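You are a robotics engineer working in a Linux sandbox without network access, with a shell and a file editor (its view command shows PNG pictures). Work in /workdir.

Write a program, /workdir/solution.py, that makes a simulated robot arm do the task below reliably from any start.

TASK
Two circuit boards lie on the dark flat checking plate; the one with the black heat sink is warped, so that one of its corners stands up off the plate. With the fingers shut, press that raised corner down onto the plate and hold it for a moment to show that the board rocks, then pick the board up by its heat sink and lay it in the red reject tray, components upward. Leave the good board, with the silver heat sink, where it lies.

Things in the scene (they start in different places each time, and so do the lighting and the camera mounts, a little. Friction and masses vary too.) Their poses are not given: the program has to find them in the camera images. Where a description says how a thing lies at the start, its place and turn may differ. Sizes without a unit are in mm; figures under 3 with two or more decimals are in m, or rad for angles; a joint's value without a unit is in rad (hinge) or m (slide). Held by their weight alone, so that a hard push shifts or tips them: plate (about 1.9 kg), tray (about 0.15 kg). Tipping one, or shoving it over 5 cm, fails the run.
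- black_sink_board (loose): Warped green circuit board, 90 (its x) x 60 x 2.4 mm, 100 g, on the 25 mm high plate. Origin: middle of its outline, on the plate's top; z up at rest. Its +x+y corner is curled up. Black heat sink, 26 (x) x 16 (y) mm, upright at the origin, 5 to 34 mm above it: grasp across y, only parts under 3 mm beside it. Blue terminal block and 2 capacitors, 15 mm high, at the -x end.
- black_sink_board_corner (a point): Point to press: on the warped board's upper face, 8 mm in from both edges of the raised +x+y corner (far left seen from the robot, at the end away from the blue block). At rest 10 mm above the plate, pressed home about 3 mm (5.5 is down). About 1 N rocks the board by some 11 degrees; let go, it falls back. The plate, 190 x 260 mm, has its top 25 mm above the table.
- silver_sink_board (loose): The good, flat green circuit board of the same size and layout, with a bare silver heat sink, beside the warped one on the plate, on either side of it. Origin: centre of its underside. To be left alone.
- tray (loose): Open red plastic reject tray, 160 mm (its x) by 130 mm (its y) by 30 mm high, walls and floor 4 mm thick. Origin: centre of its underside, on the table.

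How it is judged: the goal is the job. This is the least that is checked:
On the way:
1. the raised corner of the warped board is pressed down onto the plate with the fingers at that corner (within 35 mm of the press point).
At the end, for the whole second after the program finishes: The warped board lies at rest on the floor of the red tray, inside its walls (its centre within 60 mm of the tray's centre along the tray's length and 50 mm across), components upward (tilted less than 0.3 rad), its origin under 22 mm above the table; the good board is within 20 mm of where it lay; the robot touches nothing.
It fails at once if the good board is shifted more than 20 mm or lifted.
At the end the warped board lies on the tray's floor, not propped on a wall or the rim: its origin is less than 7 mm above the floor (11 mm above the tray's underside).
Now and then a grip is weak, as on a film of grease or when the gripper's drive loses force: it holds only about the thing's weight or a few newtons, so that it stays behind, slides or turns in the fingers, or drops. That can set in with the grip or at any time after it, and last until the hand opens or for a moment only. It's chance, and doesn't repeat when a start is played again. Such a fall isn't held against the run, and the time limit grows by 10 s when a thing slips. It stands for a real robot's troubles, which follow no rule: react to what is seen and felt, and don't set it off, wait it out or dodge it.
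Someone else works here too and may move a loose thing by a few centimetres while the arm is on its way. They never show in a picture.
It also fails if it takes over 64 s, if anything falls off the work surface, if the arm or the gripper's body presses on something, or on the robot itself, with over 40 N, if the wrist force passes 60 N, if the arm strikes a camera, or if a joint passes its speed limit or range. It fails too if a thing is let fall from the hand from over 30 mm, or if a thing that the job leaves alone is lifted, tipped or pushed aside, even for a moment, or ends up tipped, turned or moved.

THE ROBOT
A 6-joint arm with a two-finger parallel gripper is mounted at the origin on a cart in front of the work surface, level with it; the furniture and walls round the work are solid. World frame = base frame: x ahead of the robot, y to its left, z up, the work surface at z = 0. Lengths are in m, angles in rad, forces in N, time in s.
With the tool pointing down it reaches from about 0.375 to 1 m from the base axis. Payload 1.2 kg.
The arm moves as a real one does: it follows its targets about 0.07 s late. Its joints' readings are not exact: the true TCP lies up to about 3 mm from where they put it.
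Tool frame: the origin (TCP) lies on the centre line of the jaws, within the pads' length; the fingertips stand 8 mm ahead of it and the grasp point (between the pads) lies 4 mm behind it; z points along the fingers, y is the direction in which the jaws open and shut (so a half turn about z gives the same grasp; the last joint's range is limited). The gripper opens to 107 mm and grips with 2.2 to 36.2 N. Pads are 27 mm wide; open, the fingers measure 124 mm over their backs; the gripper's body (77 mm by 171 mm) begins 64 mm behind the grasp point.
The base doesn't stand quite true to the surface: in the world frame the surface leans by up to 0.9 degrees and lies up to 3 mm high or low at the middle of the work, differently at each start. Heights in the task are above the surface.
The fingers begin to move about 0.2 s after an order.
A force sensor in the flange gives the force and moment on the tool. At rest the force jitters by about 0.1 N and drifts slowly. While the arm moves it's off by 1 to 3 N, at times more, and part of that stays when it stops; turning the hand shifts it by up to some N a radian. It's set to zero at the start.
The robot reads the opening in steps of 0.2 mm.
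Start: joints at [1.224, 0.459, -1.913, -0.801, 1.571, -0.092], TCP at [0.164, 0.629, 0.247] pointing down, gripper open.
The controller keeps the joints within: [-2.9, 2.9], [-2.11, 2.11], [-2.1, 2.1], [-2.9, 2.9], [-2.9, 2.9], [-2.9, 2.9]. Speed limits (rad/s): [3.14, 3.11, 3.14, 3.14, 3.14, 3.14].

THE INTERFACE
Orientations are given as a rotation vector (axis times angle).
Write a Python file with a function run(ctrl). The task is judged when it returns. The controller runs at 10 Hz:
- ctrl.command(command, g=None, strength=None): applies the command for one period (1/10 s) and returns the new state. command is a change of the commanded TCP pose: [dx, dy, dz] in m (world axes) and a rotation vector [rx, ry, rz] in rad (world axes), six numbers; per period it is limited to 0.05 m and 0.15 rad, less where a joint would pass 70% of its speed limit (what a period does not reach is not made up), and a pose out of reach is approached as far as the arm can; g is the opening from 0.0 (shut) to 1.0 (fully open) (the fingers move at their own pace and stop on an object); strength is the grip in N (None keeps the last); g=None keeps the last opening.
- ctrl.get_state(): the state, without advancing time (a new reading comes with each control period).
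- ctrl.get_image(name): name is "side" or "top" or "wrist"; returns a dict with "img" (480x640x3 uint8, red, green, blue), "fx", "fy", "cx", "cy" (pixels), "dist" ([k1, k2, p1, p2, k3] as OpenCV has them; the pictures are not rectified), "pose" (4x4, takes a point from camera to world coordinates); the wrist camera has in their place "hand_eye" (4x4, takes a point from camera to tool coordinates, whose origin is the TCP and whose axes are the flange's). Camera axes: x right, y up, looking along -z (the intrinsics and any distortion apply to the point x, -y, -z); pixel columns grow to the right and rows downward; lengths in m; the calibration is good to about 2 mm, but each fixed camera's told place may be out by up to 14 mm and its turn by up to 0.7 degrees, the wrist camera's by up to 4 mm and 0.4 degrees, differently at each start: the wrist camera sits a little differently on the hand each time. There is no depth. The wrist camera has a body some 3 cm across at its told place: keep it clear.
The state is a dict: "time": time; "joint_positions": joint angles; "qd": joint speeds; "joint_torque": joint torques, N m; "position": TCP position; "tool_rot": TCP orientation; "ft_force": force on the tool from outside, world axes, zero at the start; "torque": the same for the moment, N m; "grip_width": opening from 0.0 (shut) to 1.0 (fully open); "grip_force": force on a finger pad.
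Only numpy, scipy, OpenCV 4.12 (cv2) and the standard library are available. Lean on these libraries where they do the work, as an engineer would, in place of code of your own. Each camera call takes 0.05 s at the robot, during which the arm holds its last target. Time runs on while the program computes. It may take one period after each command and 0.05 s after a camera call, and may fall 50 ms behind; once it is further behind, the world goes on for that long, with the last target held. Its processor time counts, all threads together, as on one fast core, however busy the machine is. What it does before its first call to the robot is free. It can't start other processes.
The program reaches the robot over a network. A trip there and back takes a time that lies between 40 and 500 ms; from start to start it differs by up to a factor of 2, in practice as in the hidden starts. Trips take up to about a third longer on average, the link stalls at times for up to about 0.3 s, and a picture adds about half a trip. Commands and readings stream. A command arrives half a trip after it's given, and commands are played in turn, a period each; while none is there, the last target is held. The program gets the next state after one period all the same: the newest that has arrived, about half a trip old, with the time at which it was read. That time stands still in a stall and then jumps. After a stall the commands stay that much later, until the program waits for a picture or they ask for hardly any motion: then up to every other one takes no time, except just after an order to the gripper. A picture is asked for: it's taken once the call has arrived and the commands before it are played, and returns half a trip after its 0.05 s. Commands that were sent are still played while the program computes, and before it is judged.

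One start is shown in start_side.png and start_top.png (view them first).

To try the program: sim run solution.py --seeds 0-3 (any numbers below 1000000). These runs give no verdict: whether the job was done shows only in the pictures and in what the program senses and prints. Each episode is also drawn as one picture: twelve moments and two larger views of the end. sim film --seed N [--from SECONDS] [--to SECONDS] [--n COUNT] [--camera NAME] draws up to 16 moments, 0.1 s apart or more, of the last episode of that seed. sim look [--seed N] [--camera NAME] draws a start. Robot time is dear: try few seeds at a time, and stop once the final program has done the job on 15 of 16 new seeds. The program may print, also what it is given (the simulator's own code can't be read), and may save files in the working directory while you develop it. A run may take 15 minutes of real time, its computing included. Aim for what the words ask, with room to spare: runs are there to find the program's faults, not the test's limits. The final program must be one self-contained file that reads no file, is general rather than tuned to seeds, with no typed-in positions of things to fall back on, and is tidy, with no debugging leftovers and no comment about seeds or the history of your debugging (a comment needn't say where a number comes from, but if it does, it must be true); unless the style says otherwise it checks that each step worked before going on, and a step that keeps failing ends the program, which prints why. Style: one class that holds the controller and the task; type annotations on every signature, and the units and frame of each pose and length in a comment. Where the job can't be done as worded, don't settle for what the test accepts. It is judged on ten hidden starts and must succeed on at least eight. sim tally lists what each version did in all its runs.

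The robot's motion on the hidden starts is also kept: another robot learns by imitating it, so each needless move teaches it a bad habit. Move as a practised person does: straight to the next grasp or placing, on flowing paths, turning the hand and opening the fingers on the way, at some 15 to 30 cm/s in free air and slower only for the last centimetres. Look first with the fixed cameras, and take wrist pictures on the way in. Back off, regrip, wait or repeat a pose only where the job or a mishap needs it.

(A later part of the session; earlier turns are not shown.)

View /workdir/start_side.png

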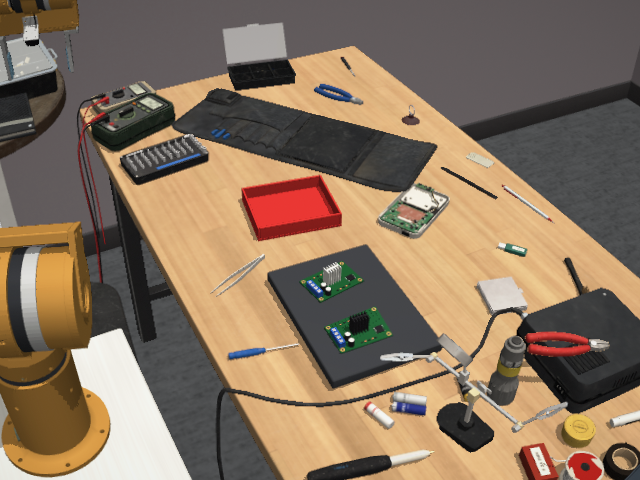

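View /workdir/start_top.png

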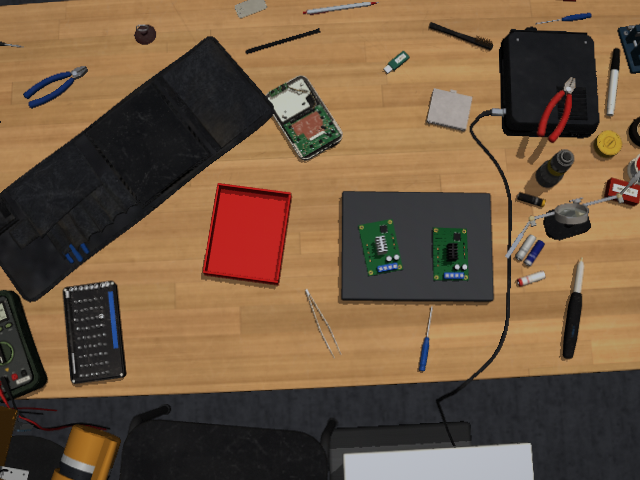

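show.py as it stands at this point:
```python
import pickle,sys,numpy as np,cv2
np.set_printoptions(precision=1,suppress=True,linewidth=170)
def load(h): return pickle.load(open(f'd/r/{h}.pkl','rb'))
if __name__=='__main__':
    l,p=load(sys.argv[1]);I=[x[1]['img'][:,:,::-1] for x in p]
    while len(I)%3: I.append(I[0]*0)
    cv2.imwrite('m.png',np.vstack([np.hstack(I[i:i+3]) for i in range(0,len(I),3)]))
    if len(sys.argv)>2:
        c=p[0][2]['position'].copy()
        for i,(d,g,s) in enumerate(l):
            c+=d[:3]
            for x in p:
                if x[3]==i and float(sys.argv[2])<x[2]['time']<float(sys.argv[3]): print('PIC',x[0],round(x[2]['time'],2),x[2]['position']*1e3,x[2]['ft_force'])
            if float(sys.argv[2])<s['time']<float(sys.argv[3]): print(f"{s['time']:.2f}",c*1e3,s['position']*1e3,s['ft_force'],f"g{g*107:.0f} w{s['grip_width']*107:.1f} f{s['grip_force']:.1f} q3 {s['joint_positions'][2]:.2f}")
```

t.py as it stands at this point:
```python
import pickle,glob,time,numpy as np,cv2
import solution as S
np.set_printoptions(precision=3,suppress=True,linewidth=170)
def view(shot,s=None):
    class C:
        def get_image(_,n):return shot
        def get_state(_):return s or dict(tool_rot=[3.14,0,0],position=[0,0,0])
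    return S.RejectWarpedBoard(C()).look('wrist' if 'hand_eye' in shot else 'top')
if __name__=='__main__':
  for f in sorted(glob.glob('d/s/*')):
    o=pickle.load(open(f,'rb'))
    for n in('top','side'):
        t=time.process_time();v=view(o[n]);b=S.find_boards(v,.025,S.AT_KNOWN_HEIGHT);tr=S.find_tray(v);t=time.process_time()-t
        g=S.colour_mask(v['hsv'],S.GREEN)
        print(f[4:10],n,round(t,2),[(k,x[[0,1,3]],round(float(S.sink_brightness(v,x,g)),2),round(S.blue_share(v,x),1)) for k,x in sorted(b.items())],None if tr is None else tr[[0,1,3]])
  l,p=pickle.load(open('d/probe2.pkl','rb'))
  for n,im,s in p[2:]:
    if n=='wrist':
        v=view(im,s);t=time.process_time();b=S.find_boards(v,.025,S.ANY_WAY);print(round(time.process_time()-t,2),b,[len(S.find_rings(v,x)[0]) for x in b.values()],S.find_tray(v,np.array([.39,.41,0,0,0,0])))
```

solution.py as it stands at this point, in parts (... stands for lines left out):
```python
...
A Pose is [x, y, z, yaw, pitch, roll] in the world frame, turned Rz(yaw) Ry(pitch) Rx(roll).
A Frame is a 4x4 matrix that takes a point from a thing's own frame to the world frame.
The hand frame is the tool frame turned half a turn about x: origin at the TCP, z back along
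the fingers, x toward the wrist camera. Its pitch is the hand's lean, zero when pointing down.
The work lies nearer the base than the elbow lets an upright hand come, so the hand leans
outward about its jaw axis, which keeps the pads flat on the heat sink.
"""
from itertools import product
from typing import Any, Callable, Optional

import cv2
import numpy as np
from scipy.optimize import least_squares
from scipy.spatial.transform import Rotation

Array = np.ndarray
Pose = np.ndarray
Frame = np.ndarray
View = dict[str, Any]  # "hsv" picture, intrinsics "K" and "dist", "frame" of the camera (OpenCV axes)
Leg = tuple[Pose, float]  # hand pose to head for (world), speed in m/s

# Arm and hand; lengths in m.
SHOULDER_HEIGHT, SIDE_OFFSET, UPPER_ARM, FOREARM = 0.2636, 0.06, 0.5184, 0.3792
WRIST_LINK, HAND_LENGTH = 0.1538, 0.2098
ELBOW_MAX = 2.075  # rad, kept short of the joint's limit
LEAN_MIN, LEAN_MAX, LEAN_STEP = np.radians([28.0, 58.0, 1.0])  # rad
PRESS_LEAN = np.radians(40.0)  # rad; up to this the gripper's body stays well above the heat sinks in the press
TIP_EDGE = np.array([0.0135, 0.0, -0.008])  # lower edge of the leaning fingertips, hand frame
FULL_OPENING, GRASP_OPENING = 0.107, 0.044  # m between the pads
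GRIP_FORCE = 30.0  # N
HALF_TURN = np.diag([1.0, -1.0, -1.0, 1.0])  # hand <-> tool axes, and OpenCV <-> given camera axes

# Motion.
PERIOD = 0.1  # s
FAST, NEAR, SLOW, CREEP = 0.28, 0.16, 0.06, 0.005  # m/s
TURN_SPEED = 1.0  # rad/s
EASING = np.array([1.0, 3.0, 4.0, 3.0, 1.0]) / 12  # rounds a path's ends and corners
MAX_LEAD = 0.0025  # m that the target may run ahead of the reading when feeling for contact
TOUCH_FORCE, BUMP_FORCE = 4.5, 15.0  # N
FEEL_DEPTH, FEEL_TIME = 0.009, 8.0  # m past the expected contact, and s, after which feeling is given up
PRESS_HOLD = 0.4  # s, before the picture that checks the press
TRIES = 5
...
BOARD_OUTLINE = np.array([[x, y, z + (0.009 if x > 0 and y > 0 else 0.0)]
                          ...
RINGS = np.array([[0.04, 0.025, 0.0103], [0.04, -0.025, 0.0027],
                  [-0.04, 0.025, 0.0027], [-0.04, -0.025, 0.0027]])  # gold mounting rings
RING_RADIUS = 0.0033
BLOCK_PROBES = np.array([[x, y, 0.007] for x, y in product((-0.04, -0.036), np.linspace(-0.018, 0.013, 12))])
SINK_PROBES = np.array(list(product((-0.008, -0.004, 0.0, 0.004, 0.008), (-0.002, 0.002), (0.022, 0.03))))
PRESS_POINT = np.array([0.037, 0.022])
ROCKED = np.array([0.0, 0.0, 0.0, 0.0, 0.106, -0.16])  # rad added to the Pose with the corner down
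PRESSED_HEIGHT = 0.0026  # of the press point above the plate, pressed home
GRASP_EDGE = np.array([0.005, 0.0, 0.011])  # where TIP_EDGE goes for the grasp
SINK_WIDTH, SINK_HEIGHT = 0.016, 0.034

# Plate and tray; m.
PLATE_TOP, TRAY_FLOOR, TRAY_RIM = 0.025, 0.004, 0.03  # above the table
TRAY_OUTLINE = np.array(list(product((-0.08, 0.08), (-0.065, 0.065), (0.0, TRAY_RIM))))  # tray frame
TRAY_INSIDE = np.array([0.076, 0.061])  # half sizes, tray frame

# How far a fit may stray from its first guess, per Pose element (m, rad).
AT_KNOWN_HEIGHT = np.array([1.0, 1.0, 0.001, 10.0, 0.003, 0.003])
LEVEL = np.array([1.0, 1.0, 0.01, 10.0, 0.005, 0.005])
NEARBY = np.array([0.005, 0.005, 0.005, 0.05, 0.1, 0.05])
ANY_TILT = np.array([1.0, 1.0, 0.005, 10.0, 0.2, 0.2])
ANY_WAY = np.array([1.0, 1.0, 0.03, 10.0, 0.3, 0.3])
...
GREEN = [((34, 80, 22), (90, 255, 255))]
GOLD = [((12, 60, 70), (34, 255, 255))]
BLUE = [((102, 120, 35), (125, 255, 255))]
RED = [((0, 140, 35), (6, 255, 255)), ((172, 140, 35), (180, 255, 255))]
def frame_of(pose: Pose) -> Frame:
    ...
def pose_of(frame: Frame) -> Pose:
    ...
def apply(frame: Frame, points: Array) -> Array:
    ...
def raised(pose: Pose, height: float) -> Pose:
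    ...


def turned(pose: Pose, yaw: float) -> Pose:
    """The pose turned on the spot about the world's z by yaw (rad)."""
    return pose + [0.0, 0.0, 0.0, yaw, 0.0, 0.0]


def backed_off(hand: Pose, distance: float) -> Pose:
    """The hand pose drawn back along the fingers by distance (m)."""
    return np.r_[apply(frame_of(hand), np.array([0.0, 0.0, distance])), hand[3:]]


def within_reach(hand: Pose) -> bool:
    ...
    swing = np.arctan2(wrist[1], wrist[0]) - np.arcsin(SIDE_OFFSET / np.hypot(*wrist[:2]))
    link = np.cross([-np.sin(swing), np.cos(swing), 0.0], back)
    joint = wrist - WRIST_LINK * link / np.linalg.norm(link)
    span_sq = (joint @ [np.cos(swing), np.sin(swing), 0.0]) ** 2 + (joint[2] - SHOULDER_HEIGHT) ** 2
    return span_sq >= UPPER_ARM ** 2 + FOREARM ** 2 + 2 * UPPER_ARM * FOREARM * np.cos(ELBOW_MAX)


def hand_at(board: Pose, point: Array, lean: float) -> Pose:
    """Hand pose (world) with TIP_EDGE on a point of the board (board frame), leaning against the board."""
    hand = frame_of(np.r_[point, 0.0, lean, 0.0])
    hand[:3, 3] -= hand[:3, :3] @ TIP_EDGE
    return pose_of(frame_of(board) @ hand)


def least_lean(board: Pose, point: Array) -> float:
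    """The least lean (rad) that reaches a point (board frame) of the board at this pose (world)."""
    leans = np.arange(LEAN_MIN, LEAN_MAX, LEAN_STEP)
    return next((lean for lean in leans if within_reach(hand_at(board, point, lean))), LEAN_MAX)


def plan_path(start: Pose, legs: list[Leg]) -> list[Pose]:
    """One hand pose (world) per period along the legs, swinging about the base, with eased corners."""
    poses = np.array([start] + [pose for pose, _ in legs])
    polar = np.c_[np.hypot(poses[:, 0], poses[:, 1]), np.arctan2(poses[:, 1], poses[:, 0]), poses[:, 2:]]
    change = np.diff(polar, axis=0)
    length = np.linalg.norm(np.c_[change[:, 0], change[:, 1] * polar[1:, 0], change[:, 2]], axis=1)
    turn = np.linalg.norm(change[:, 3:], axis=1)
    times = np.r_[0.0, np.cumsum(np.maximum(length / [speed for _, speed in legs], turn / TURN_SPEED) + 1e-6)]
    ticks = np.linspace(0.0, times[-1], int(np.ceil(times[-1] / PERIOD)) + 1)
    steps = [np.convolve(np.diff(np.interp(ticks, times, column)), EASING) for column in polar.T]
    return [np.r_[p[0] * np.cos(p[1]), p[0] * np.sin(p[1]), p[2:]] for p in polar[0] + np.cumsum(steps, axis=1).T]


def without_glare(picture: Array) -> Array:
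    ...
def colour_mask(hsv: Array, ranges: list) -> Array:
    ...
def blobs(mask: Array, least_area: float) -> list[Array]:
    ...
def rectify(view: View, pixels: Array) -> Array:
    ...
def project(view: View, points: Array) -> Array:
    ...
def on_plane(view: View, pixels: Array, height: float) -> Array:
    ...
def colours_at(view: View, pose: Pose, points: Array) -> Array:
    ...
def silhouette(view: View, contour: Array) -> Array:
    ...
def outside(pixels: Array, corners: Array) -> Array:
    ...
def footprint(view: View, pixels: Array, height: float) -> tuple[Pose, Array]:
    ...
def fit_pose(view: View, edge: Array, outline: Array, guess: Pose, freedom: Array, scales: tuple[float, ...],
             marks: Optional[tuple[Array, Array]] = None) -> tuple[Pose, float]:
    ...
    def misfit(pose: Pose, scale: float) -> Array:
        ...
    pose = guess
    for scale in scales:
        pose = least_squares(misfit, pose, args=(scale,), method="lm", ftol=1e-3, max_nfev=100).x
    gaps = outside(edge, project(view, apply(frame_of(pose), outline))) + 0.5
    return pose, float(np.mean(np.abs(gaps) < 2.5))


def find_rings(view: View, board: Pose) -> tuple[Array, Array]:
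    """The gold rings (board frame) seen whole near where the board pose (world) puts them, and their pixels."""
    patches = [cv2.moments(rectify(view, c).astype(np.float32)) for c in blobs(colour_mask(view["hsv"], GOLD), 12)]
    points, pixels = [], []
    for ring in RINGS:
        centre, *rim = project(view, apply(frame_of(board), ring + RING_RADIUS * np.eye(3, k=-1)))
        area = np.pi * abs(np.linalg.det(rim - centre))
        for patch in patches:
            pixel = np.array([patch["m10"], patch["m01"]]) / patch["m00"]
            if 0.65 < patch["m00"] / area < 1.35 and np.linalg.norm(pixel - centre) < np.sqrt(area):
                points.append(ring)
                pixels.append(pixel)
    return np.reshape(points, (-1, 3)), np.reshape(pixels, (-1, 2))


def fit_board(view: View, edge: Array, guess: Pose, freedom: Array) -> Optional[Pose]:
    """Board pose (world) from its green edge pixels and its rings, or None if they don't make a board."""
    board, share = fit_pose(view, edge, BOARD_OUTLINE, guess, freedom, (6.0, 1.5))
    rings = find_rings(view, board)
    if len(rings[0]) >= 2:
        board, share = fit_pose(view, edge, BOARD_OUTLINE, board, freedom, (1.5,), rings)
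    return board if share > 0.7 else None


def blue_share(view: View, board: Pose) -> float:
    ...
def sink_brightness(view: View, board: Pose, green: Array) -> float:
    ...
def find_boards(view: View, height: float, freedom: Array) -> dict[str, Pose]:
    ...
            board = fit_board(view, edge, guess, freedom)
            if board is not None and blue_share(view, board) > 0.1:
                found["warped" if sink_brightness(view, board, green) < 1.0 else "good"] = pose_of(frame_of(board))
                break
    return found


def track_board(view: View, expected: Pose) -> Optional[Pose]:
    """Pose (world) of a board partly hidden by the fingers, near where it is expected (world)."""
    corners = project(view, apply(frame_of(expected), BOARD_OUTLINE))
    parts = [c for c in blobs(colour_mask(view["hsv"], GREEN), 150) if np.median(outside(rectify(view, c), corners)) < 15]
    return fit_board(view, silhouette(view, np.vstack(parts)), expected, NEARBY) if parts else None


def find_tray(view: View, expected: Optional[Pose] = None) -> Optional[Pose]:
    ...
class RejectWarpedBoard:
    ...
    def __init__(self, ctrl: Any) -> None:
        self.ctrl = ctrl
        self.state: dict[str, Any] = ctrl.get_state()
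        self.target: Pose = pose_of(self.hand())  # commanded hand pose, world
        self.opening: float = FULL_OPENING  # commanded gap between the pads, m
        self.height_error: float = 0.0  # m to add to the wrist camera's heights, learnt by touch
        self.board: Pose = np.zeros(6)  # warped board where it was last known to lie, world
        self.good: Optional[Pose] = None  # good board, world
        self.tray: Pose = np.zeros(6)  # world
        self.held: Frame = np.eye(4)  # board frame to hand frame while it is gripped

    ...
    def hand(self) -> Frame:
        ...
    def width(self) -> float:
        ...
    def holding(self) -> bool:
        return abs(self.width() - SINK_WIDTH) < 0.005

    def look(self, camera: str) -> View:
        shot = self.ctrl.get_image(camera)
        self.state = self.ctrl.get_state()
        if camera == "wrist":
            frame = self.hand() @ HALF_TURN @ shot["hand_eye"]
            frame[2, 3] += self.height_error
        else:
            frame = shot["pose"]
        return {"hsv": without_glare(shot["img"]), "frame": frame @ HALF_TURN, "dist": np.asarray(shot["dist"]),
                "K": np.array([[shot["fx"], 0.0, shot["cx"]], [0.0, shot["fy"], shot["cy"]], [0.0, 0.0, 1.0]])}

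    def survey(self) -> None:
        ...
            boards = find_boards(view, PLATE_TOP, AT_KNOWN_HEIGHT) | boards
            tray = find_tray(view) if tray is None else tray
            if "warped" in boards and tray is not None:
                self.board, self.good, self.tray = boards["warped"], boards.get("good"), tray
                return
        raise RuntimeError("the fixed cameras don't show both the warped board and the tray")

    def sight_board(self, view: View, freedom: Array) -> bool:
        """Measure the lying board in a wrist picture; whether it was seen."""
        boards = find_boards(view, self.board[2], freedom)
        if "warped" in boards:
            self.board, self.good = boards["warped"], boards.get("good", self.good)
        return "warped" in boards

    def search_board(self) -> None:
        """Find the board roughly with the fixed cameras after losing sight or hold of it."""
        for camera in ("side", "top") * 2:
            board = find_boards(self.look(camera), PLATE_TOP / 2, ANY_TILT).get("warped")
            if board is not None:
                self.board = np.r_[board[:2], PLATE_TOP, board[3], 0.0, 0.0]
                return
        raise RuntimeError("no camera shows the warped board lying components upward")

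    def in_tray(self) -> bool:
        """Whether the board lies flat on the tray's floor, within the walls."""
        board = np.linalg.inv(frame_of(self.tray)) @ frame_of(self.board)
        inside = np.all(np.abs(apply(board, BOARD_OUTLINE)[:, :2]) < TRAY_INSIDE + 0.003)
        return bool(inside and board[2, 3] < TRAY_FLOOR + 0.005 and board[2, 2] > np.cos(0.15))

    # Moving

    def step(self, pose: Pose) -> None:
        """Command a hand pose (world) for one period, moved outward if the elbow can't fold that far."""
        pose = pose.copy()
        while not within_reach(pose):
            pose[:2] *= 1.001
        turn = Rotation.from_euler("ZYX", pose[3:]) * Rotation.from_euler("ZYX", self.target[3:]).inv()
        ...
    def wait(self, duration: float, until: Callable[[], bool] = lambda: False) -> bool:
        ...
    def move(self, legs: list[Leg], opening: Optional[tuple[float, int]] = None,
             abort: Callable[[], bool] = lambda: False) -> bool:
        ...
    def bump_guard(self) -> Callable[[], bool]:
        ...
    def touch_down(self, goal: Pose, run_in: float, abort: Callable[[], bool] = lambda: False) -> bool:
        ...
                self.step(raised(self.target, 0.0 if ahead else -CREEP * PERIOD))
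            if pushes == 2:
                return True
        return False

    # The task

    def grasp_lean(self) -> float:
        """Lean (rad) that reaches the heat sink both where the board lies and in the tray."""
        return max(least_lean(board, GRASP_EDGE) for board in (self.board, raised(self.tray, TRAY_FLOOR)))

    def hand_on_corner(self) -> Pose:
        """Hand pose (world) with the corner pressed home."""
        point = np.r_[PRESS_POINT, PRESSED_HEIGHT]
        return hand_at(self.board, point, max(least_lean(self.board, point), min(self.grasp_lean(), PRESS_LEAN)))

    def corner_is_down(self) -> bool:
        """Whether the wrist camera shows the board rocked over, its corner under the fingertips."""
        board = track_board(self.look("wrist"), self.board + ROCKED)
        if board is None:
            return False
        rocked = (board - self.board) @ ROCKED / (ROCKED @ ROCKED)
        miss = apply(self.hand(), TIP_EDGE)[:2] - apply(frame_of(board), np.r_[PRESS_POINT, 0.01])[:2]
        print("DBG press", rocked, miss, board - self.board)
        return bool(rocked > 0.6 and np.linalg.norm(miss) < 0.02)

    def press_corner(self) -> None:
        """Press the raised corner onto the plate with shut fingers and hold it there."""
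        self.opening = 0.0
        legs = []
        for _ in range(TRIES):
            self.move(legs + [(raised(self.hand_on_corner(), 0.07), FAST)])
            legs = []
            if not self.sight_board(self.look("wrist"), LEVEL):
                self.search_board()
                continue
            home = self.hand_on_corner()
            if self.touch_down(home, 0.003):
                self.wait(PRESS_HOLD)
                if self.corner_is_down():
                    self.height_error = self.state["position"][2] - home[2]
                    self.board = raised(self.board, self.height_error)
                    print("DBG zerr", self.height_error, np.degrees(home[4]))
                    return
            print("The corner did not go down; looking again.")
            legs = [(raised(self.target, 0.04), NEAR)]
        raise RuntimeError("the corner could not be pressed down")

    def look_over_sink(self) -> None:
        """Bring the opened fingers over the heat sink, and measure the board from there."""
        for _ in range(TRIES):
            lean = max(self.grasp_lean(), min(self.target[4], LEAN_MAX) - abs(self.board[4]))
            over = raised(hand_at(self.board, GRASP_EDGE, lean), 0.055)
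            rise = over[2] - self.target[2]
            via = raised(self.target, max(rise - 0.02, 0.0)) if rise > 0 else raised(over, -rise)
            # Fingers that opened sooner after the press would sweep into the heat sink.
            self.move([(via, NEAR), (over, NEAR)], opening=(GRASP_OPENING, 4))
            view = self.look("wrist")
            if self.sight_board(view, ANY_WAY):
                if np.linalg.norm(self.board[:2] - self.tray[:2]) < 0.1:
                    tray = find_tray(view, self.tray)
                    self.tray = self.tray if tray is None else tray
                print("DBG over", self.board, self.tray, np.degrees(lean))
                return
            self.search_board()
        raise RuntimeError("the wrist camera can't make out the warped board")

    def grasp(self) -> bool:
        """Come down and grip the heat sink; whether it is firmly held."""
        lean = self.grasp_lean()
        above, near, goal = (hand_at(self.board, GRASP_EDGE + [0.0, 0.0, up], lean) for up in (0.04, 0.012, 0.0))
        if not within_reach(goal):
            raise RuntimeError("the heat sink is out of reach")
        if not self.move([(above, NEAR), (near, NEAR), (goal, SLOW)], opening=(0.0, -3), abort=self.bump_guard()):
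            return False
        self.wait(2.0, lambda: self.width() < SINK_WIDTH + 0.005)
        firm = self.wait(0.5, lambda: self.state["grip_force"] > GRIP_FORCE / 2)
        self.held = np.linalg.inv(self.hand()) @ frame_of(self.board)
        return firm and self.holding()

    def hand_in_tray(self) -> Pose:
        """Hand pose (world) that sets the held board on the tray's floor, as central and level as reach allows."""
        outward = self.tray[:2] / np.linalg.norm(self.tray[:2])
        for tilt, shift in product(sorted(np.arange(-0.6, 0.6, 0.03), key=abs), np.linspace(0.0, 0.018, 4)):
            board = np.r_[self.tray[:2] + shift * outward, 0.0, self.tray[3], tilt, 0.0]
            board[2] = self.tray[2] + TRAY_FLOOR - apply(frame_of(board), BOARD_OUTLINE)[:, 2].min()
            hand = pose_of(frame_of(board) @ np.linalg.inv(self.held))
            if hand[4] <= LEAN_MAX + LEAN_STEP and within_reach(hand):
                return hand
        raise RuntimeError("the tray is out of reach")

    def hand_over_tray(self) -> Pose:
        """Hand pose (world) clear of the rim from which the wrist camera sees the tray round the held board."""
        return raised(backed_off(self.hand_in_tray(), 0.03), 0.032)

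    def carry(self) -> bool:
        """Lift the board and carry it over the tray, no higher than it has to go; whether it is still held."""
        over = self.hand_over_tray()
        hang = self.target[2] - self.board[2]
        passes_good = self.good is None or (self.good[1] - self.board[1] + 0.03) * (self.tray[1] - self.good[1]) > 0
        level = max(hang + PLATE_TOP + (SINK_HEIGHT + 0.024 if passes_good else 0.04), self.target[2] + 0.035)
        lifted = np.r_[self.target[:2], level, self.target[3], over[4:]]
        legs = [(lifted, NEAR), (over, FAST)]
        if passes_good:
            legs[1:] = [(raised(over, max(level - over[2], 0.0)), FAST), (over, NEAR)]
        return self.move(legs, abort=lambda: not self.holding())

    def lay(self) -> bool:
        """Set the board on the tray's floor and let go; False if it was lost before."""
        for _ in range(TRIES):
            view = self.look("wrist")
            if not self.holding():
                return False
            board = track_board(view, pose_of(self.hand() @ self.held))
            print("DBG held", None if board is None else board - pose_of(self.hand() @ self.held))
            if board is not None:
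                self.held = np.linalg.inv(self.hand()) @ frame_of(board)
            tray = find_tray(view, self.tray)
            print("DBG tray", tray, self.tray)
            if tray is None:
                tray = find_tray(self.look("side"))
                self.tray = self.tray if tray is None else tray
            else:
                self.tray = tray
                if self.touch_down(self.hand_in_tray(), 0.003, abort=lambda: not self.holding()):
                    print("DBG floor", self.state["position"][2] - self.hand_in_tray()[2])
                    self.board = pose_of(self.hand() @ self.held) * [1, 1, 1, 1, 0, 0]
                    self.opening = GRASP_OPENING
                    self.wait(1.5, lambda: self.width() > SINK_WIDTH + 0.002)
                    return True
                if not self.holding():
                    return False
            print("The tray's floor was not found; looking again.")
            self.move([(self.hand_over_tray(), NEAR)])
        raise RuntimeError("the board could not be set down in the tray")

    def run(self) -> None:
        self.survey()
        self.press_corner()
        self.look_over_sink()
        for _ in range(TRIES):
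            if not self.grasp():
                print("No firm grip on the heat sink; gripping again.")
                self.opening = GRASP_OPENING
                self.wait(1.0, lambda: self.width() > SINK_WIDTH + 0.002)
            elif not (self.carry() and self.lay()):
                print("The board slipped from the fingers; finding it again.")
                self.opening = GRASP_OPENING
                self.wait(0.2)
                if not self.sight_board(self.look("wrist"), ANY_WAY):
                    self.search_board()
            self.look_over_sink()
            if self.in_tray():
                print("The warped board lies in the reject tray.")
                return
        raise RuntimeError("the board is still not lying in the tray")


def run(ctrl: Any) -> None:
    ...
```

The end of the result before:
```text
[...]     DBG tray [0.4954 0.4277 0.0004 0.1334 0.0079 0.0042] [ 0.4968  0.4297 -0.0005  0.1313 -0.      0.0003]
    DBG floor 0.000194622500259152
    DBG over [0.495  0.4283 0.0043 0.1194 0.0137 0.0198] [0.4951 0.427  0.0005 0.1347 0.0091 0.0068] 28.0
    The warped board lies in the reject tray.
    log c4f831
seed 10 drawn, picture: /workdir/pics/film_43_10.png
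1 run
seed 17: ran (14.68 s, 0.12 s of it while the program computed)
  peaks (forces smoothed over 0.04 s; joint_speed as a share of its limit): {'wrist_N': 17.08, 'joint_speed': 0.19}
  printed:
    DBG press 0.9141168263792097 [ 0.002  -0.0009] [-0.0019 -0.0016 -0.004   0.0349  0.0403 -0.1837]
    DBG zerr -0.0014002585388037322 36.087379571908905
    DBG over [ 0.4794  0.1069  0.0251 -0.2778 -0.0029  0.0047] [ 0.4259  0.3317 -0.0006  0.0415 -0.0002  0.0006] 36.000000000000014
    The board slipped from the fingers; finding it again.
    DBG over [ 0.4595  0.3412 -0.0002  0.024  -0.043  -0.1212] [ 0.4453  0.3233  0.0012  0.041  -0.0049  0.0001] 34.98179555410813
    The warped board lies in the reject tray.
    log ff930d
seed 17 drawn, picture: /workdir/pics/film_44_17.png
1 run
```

```bash
cd /workdir; python - <<'E'
import cv2,numpy as np
from show import load
I=[]
for h,ix in [('6c6fd3',(4,5,6)),('b886f5',(4,5,6)),('ff930d',(4,-2,-1)),('c4f831',(4,5,6))]:
    l,p=load(h);print([x[0] for x in p]);I.append(np.hstack([p[i][1]['img'][:,:,::-1] for i in ix]))
cv2.imwrite('m.png',np.vstack(I))
E
```

View /workdir/m.png

```text
['top', 'wrist', 'wrist', 'wrist', 'wrist', 'side', 'top', 'side', 'top']
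['top', 'wrist', 'wrist', 'wrist', 'wrist', 'wrist', 'side', 'top', 'side', 'top']
['top', 'wrist', 'wrist', 'wrist', 'wrist', 'wrist', 'wrist']
['top', 'wrist', 'wrist', 'wrist', 'wrist', 'wrist', 'wrist', 'wrist']
```

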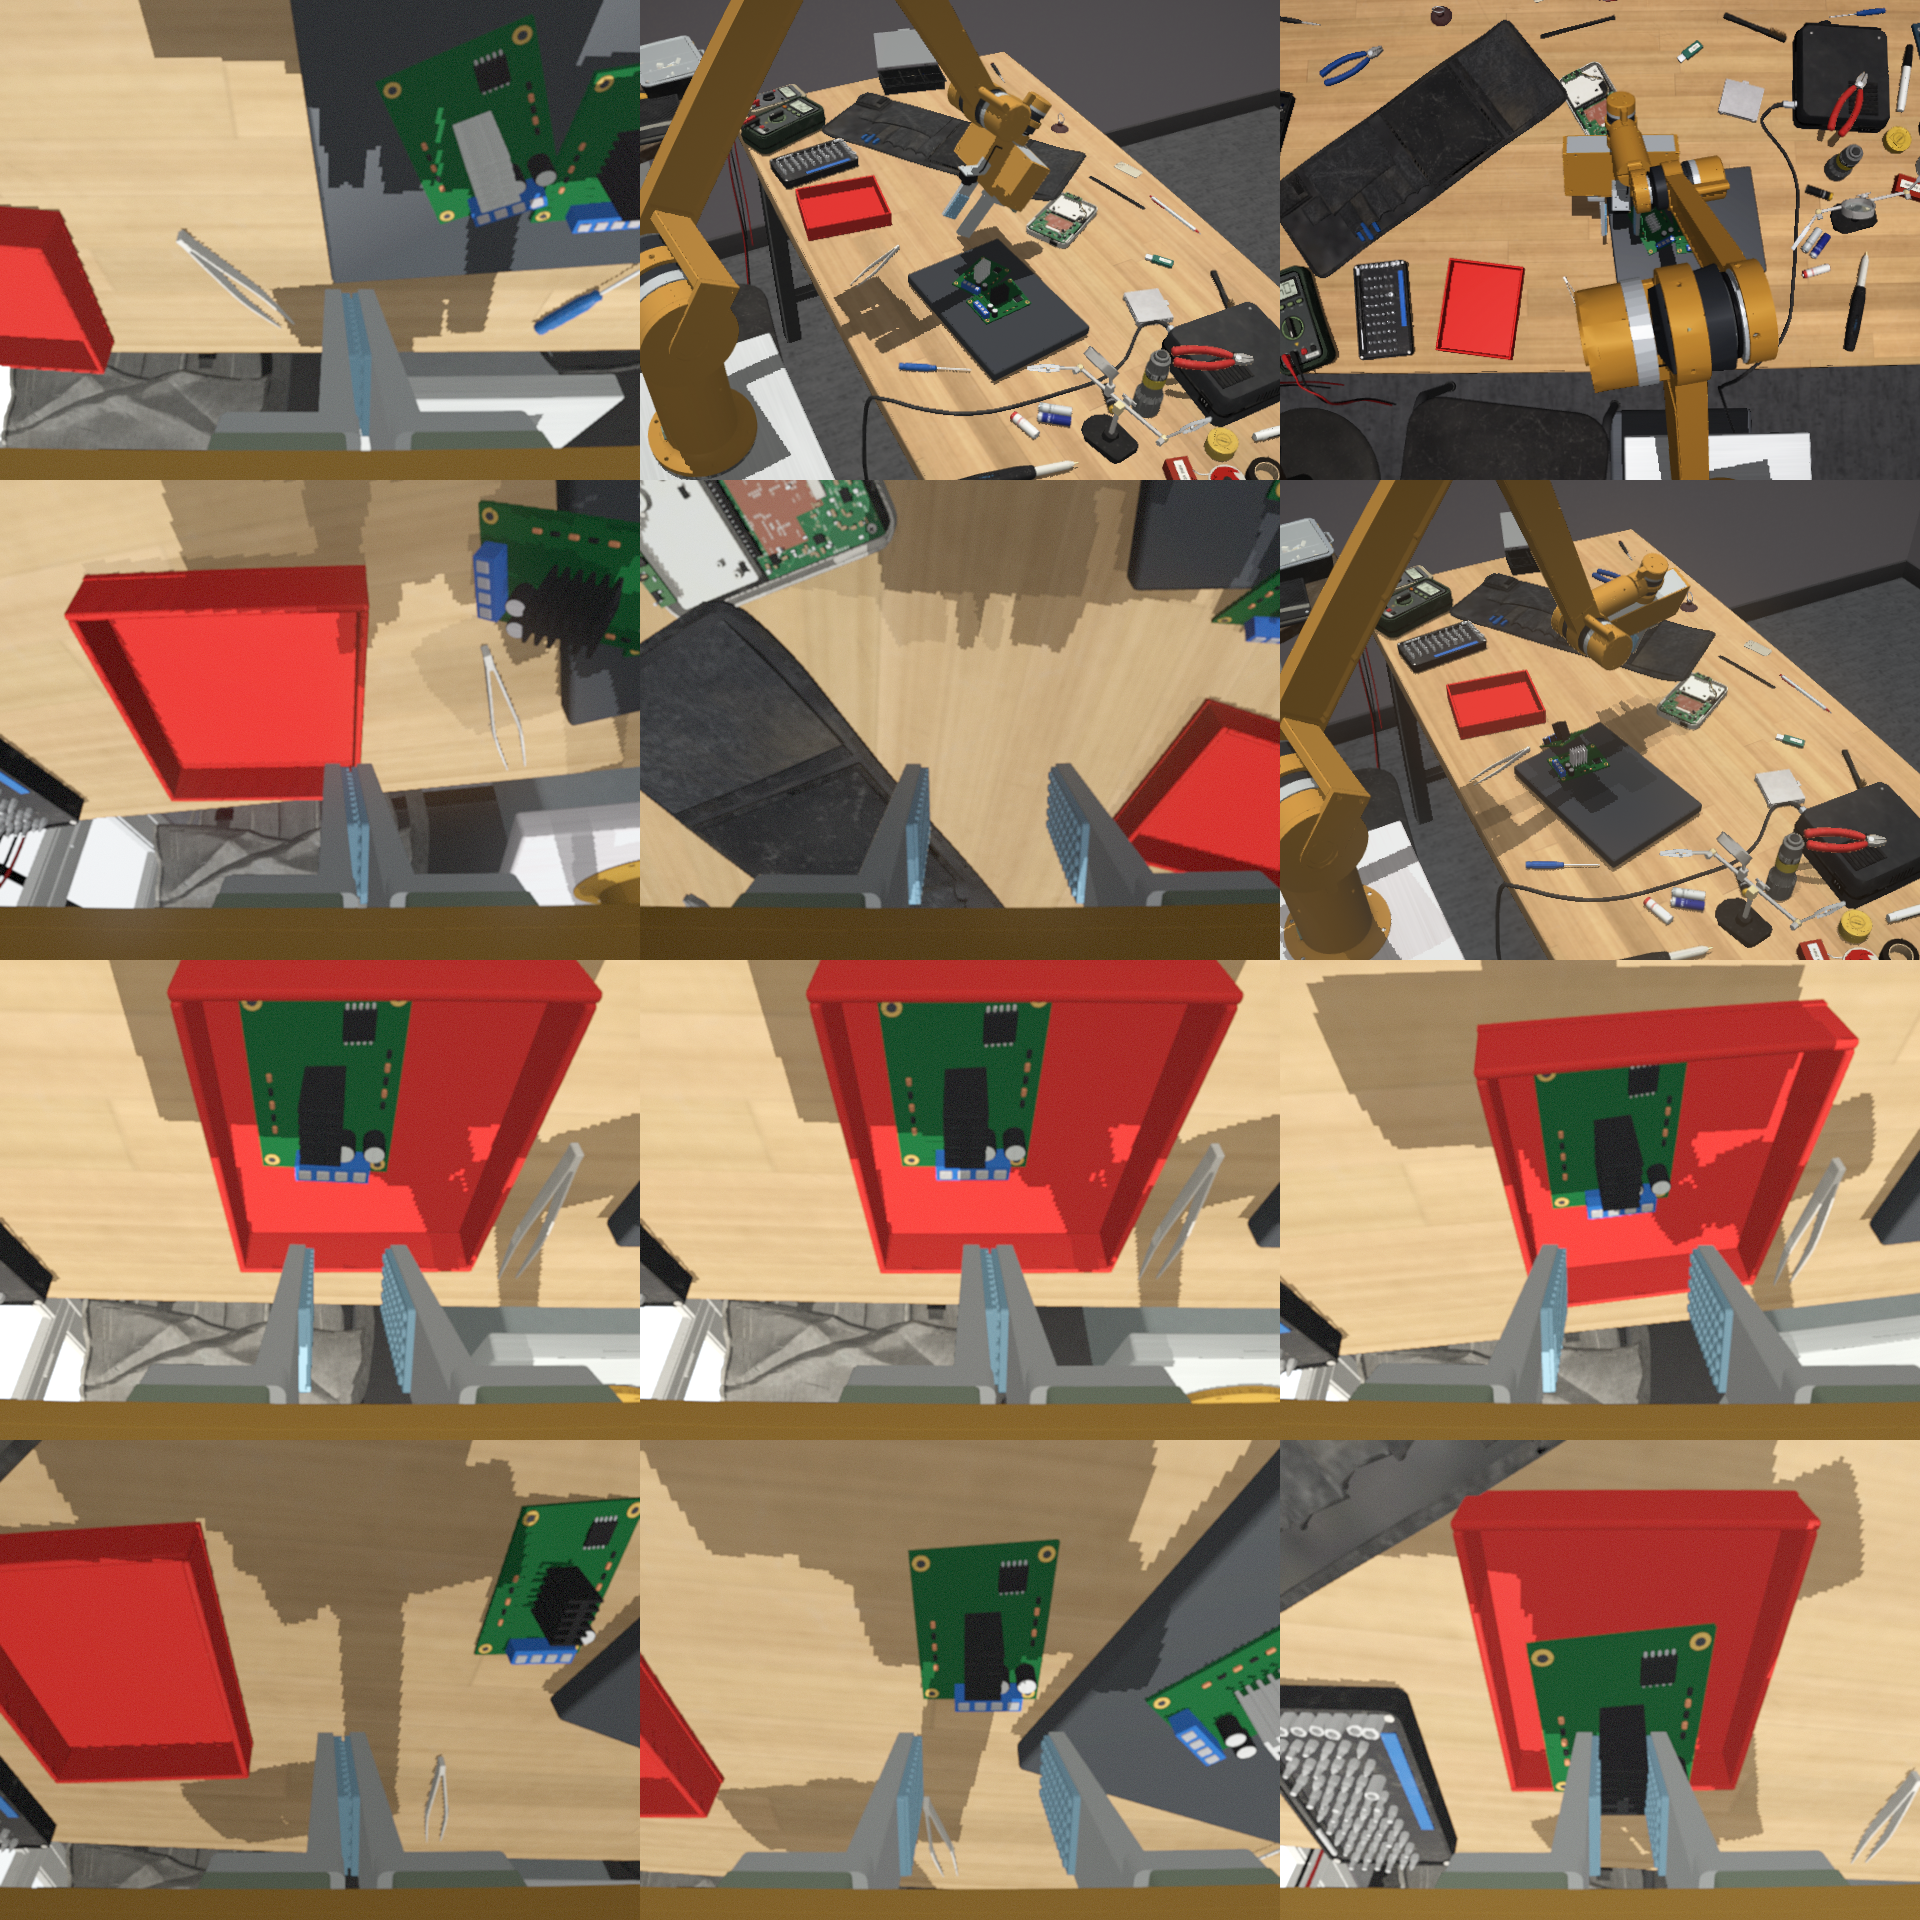

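```bash
cd /workdir; python - <<'E'
s=open('solution.py').read()
def rep(a,b):
    global s
    assert a in s,a
    s=s.replace(a,b)
def between(a,b,new):
    global s
    i=s.index(a);j=s.index(b,i);s=s[:i]+new+s[j:]
rep("from itertools import product","from itertools import combinations, permutations, product")
rep("PRESS_LEAN = np.radians(40.0)  # rad; up to this the gripper's body stays well above the heat sinks in the press",
    "EASY_LEAN = np.radians(42.0)  # rad; up to this the gripper's body stays above a neighbouring heat sink")
rep("PRESS_LEAN","EASY_LEAN")
between("GRASP_EDGE =","# Plate and tray",'''SINK_HEIGHT = 0.034
# The grips across y, then those across x, which stay above the capacitors and are for a board that fell turned.
GRIPS: list[Grip] = [(0.0, 0.016, 0.011), (np.pi, 0.016, 0.011), (np.pi / 2, 0.026, 0.02), (-np.pi / 2, 0.026, 0.02)]

''')
rep("Leg = tuple","Grip = tuple[float, float, float]  # hand's heading on the board (rad), width held (m), height of TIP_EDGE (m)\nLeg = tuple")
between("def hand_at","def plan_path",'''def hand_at(board: Pose, point: Array, lean: float, heading: float = 0.0) -> Pose:
    """Hand pose (world) with TIP_EDGE on a point; point (m), lean and heading (rad) are in the board's frame."""
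    hand = frame_of(np.r_[point, heading, lean, 0.0])
    hand[:3, 3] -= hand[:3, :3] @ TIP_EDGE
    return pose_of(frame_of(board) @ hand)


def hand_on_sink(board: Pose, grip: Grip, lean: float, above: float = 0.0) -> Pose:
    """Hand pose (world) for a grip on the board at this pose (world), or above it by so much (m, board's z)."""
    heading, _, height = grip
    return hand_at(board, np.array([0.005 * np.cos(heading), 0.005 * np.sin(heading), height + above]), lean, heading)


def least_lean(hand_for: Callable[[float], Pose]) -> float:
    """The least lean (rad) whose hand pose (world) is within reach, or LEAN_MAX."""
    return next((lean for lean in np.arange(LEAN_MIN, LEAN_MAX, LEAN_STEP) if within_reach(hand_for(lean))), LEAN_MAX)


def choose_grip(board: Pose) -> Grip:
    """The first grip that faces outward and needs only an easy lean, else the one that needs the least."""
    bearing = np.arctan2(board[1], board[0])
    outward = [grip for grip in GRIPS if np.cos(board[3] + grip[0] - bearing) > 0.25]
    return min(outward, key=lambda grip: max(least_lean(partial(hand_on_sink, board, grip)), EASY_LEAN))


''')
rep("from itertools","from functools import partial\nfrom itertools")
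between("def find_rings","def fit_board",'''def gold_patches(view: View) -> list[tuple[Array, float]]:
    """Rectified centre and area (pixels) of each gold patch."""
    moments = [cv2.moments(rectify(view, c).astype(np.float32)) for c in blobs(colour_mask(view["hsv"], GOLD), 12)]
    return [(np.array([m["m10"], m["m01"]]) / m["m00"], m["m00"]) for m in moments]


def find_rings(view: View, board: Pose) -> tuple[Array, Array]:
    """The gold rings (board frame) seen whole near where the board pose (world) puts them, and their pixels."""
    points, pixels = [], []
    for ring in RINGS:
        centre, *rim = project(view, apply(frame_of(board), ring + RING_RADIUS * np.eye(3, k=-1)))
        due = np.pi * abs(np.linalg.det(rim - centre))
        for pixel, area in view["gold"]:
            if 0.65 < area / due < 1.35 and np.linalg.norm(pixel - centre) < np.sqrt(due):
                points.append(ring)
                pixels.append(pixel)
    return np.reshape(points, (-1, 3)), np.reshape(pixels, (-1, 2))


''')
rep('''def track_board''','''def find_warped_by_rings(view: View) -> Optional[Pose]:
    """Pose (world) of the warped board from three of its rings, for when it is tilted or touches the good one."""
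    green = colour_mask(view["hsv"], GREEN)
    contours = [rectify(view, c) for c in blobs(green, 400)]
    if not contours:
        return None
    edge = np.vstack(contours)[::3]
    beside = [(pixel, area) for pixel, area in view["gold"]
              if 40 < area < 700 and np.linalg.norm(edge - pixel, axis=1).min() < 1.5 * np.sqrt(area)]
    pixels = [pixel for pixel, _ in sorted(beside, key=lambda patch: -patch[1])[:9]]
    best, best_edge = None, edge[:0]
    for seen, rings in product(permutations(pixels, 3), combinations(RINGS, 3)):
        for turn, shift in zip(*cv2.solveP3P(np.array(rings), np.array(seen), view["K"], None, cv2.SOLVEPNP_P3P)[1:]):
            frame = view["frame"] @ np.vstack([np.c_[cv2.Rodrigues(turn)[0], shift], [0.0, 0.0, 0.0, 1.0]])
            if not (frame[2, 2] > 0.6 and -0.015 < frame[2, 3] < 0.07):
                continue
            board = pose_of(frame)
            if len(find_rings(view, board)[0]) >= 3 and blue_share(view, board) > 0.1 \\
                    and sink_brightness(view, board, green) < 1.0:
                on_outline = edge[np.abs(outside(edge, project(view, apply(frame, BOARD_OUTLINE)))) < 3.0]
                if len(on_outline) > len(best_edge):
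                    best, best_edge = board, on_outline
    return fit_board(view, best_edge, best, ANY_WAY) if len(best_edge) > 40 else None


def track_board''')
rep("View = dict[str, Any]  # \"hsv\" picture, intrinsics \"K\" and \"dist\", \"frame\" of the camera (OpenCV axes)","View = dict[str, Any]  # \"hsv\" picture, its \"gold\" patches, \"K\", \"dist\" and \"frame\" of the camera (OpenCV axes)")
rep('''        return {"hsv"''','''        view = {"hsv"''')
rep('''[0.0, 0.0, 1.0]])}
''','''[0.0, 0.0, 1.0]])}
        return view | {"gold": gold_patches(view)}
''')
rep("        self.held: Frame","        self.grip: Grip = GRIPS[0]\n        self.held: Frame")
rep("abs(self.width() - SINK_WIDTH) < 0.005","abs(self.width() - self.grip[1]) < 0.005")
between("    def sight_board","    def in_tray",'''    def sight_board(self, view: View, freedom: Array) -> bool:
        """Update the lying board from a wrist picture, or else from the fixed cameras.

        Returns whether it was measured well, and near enough to where the hand stands to go on from there.
        """
        boards = find_boards(view, self.board[2], freedom)
        board = boards["warped"] if "warped" in boards else find_warped_by_rings(view)
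        if board is None:
            self.search_board()
            return False
        shift, turn = np.linalg.norm(board[:2] - self.board[:2]), np.linalg.norm(board[3:] - self.board[3:])
        trusted = len(find_rings(view, board)[0]) >= 3 or (shift < 0.035 and turn < 0.3)
        self.board = board if trusted else on_plate(board)
        self.good = boards.get("good", self.good)
        return bool(trusted and shift < 0.06 and turn < 0.5)

    def search_board(self) -> None:
        """Update the board roughly from the first fixed camera that shows it."""
        for camera in ("side", "top"):
            board = find_boards(self.look(camera), PLATE_TOP / 2, ANY_TILT).get("warped")
            if board is not None:
                self.board = on_plate(board)
                return

''')
rep('''def backed_off(''','''def on_plate(board: Pose) -> Pose:
    """The board pose (world) made level at the plate's height: a safe one to look from."""
    return np.r_[board[:2], PLATE_TOP, board[3], 0.0, 0.0]


def backed_off(''')
rep("board[2, 3] < TRAY_FLOOR + 0.005 and board[2, 2] > np.cos(0.15)","board[2, 3] < TRAY_FLOOR + 0.005 and board[2, 2] > np.cos(0.2)")
between("    def grasp_lean","    def corner_is_down",'''    def grasp_lean(self) -> float:
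        """Lean (rad) that reaches the heat sink both where the board lies and in the tray."""
        laid = turned(raised(self.tray, TRAY_FLOOR), -self.grip[0])
        return max(least_lean(partial(hand_on_sink, board, self.grip)) for board in (self.board, laid))

    def hand_on_corner(self) -> Pose:
        """Hand pose (world) with the corner pressed home, leaning as for the grasp unless that is steep."""
        hand_for = partial(hand_at, self.board, np.r_[PRESS_POINT, PRESSED_HEIGHT])
        return hand_for(max(least_lean(hand_for), min(self.grasp_lean(), EASY_LEAN)))

''')
rep('''            if not self.sight_board(self.look("wrist"), LEVEL):
                self.search_board()
''','''            if not self.sight_board(self.look("wrist"), LEVEL):
''')
between("    def look_over_sink","    def hand_in_tray",'''    def look_over_sink(self) -> None:
        """Bring the opened fingers over the heat sink and measure the board, from higher up at each new try."""
        for attempt in range(TRIES):
            self.grip = choose_grip(self.board)
            over = raised(hand_on_sink(self.board, self.grip, self.grasp_lean()), 0.055 + 0.025 * attempt)
            rise = over[2] - self.target[2]
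            via = raised(self.target, max(rise - 0.02, 0.0)) if rise > 0 else raised(over, -rise)
            # Fingers that opened sooner after the press would sweep into the heat sink.
            self.move([(via, NEAR), (over, NEAR)], opening=(self.grip[1] + GRASP_CLEARANCE, 4))
            view = self.look("wrist")
            ok = self.sight_board(view, ANY_WAY)
            print("DBG over", ok, self.board, self.grip, np.degrees(over[3:]))
            if ok:
                if np.linalg.norm(self.board[:2] - self.tray[:2]) < 0.1:
                    tray = find_tray(view, self.tray)
                    self.tray = self.tray if tray is None else tray
                return
        raise RuntimeError("the warped board is not seen lying components upward")

    def grasp(self) -> bool:
        """Come down and grip the heat sink; whether it is firmly held."""
        lean = self.grasp_lean()
        above, near, goal = (hand_on_sink(self.board, self.grip, lean, up) for up in (0.04, 0.012, 0.0))
        if not within_reach(goal):
            raise RuntimeError("the heat sink is out of reach")
        if not self.move([(above, NEAR), (near, NEAR), (goal, SLOW)], opening=(0.0, -3), abort=self.bump_guard()):
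            return False
        self.wait(2.0, lambda: self.width() < self.grip[1] + 0.005)
        firm = self.wait(0.5, lambda: self.state["grip_force"] > GRIP_FORCE / 2)
        self.held = np.linalg.inv(self.hand()) @ frame_of(self.board)
        return firm and self.holding()

    def let_go(self) -> None:
        self.opening = self.grip[1] + GRASP_CLEARANCE
        if not self.wait(2.0, lambda: self.width() > self.grip[1] + 0.002):
            raise RuntimeError("the fingers don't open")

    def still_held(self) -> bool:
        """Whether the board is in the fingers; while it is, the place below them is noted in case it falls."""
        if self.holding():
            self.board = on_plate(pose_of(self.hand() @ self.held))
        return self.holding()

''')
rep("FULL_OPENING, GRASP_OPENING = 0.107, 0.044  # m between the pads","FULL_OPENING = 0.107  # m between the pads\nGRASP_CLEARANCE = 0.028  # m by which the pads open wider than the heat sink")
rep('''            board = np.r_[self.tray[:2] + shift * outward, 0.0, self.tray[3], tilt, 0.0]
            board[2] = self.tray[2] + TRAY_FLOOR - apply(frame_of(board), BOARD_OUTLINE)[:, 2].min()
            hand = pose_of(frame_of(board) @ np.linalg.inv(self.held))
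''','''            board = frame_of(np.r_[self.tray[:2] + shift * outward, 0.0, self.tray[3], tilt, 0.0]) @ unturn
            board[2, 3] = self.tray[2] + TRAY_FLOOR - apply(board, BOARD_OUTLINE)[:, 2].min()
            hand = pose_of(board @ np.linalg.inv(self.held))
''')
rep('''        for tilt, shift in''','''        unturn = frame_of(turned(np.zeros(6), -self.grip[0]))
        for tilt, shift in''')
rep("return self.move(legs, abort=lambda: not self.holding())","return self.move(legs, abort=lambda: not self.still_held())")
rep("0.003, abort=lambda: not self.holding())","0.003, abort=lambda: not self.still_held())")
rep('''                    self.board = pose_of(self.hand() @ self.held) * [1, 1, 1, 1, 0, 0]
                    self.opening = GRASP_OPENING
                    self.wait(1.5, lambda: self.width() > SINK_WIDTH + 0.002)
''','''                    self.board = pose_of(self.hand() @ self.held) * [1, 1, 1, 1, 0, 0]
                    self.let_go()
''')
rep('''                self.opening = GRASP_OPENING
                self.wait(1.0, lambda: self.width() > SINK_WIDTH + 0.002)
''','''                self.let_go()
''')
rep('''                self.opening = GRASP_OPENING
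                self.wait(0.2)
                if not self.sight_board(self.look("wrist"), ANY_WAY):
                    self.search_board()
''','')
open('solution.py','w').write(s)
E
cat > t5.py <<'E'
import glob,time,numpy as np,solution as S
from show import load
from t import view
np.set_printoptions(precision=3,suppress=True,linewidth=170)
for f in sorted(glob.glob('d/r/*')):
    l,p=load(f[4:10])
    for i,(n,im,s,k) in enumerate(p):
        if n!='wrist' or (i!=3 and f[4:10] not in('6c6fd3','b886f5','ff930d','c4f831')): continue
        t=time.process_time();v=view(im,s);a=S.find_boards(v,.025,S.ANY_WAY).get('warped');t1=time.process_time();b=S.find_warped_by_rings(v)
        print(f[4:10],i,a,None if a is None else len(S.find_rings(v,a)[0]),b,round(t1-t,2),round(time.process_time()-t1,2))
E
OMP_NUM_THREADS=1 python t5.py
```

```text
3485ba 3 [ 0.481  0.106  0.027 -0.188  0.004 -0.013] 3 [ 0.481  0.106  0.027 -0.189  0.005 -0.008] 0.1 0.3
3a5188 3 [ 0.491  0.085  0.025 -0.347 -0.01  -0.013] 3 [ 0.491  0.085  0.025 -0.348 -0.009 -0.01 ] 0.03 0.15
51e8ca 3 [ 0.507  0.084  0.027  0.005 -0.003  0.011] 3 [ 0.507  0.084  0.027  0.005 -0.003  0.013] 0.09 0.18
698fef 3 [ 0.519  0.226  0.032  0.871  0.006 -0.008] 3 [ 0.519  0.226  0.032  0.87   0.006 -0.006] 0.06 0.09
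6c6fd3 1 [ 0.496 -0.032  0.024  0.11  -0.016  0.002] 3 [ 0.496 -0.032  0.024  0.109 -0.015  0.002] 0.05 0.19
6c6fd3 2 None None None 0.1 0.15
6c6fd3 3 [ 0.496 -0.032  0.024  0.11  -0.016  0.003] 3 [ 0.496 -0.032  0.024  0.109 -0.014  0.007] 0.06 0.13
6c6fd3 4 None None None 0.04 0.12
72e55c 3 [ 0.523  0.008  0.025  0.281 -0.009  0.006] 3 [ 0.523  0.008  0.025  0.281 -0.01   0.006] 0.04 0.17
94e49f 3 [ 0.575 -0.018  0.019 -0.199  0.001  0.   ] 3 [ 0.575 -0.018  0.019 -0.201 -0.     0.002] 0.07 0.3
959fc7 3 [ 0.501  0.079  0.027  0.001  0.011 -0.   ] 3 [0.501 0.079 0.027 0.001 0.011 0.   ] 0.06 0.19
ac2e9a 3 [ 0.591  0.073  0.024 -0.474  0.01   0.012] 3 [ 0.591  0.073  0.024 -0.474  0.009  0.014] 0.05 0.2
af08e9 3 [ 0.531  0.199  0.028  0.075 -0.012 -0.005] 3 [ 0.531  0.199  0.027  0.074 -0.01  -0.003] 0.04 0.29
b886f5 1 [ 0.486  0.002  0.026 -0.307  0.007 -0.005] 3 [ 0.486  0.002  0.026 -0.306  0.007 -0.003] 0.06 0.28
b886f5 2 None None None 0.11 0.07
b886f5 3 [ 0.486  0.002  0.026 -0.306  0.007 -0.003] 3 [ 0.486  0.002  0.026 -0.306  0.008 -0.001] 0.06 0.27
b886f5 4 [ 0.476  0.188  0.051 -1.487 -0.609  0.083] 1 None 0.05 0.0
b886f5 5 None None None 0.01 0.0
c28f68 3 [ 0.477  0.04   0.03   0.213 -0.01  -0.012] 3 [ 0.477  0.04   0.029  0.213 -0.01  -0.009] 0.07 0.27
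c4f831 1 [ 0.505 -0.028  0.026 -0.051  0.008  0.005] 3 [ 0.505 -0.028  0.026 -0.051  0.009  0.005] 0.07 0.44
c4f831 2 None None None 0.11 0.14
c4f831 3 [ 0.505 -0.028  0.026 -0.049  0.007  0.007] 3 [ 0.505 -0.028  0.026 -0.05   0.008  0.008] 0.05 0.23
c4f831 4 [ 0.566  0.199 -0.001  0.105  0.007  0.01 ] 2 None 0.03 0.0
c4f831 5 [ 0.566  0.2   -0.001  0.108  0.009  0.02 ] 0 None 0.08 0.0
c4f831 6 None None None 0.06 0.02
c4f831 7 [0.495 0.428 0.005 0.119 0.014 0.02 ] 3 [0.495 0.428 0.005 0.12  0.013 0.019] 0.04 0.04
c9b1ce 3 [ 0.579  0.114  0.027  0.059  0.002 -0.003] 3 [ 0.579  0.114  0.026  0.058  0.004 -0.001] 0.09 0.15
cb23a1 3 [ 0.522  0.044  0.026 -0.166  0.002 -0.01 ] 3 [ 0.522  0.044  0.026 -0.167  0.002 -0.009] 0.07 0.46
e63adc 3 [0.517 0.055 0.031 0.392 0.009 0.004] 3 [0.517 0.055 0.03  0.392 0.009 0.007] 0.09 0.14
ff930d 1 [ 0.479  0.108  0.027 -0.279 -0.001  0.007] 3 [ 0.48   0.107  0.027 -0.279 -0.     0.008] 0.14 0.09
ff930d 2 None None None 0.05 0.03
ff930d 3 [ 0.479  0.107  0.026 -0.278 -0.003  0.005] 3 [ 0.479  0.107  0.026 -0.278 -0.003  0.008] 0.06 0.15
ff930d 4 [ 0.464  0.342  0.004  0.031 -0.017 -0.115] 1 None 0.04 0.06
ff930d 5 [ 0.464  0.342  0.004  0.023 -0.015 -0.125] 2 None 0.04 0.06
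ff930d 6 [ 0.459  0.341  0.001  0.024 -0.043 -0.121] 1 None 0.03 0.0
```

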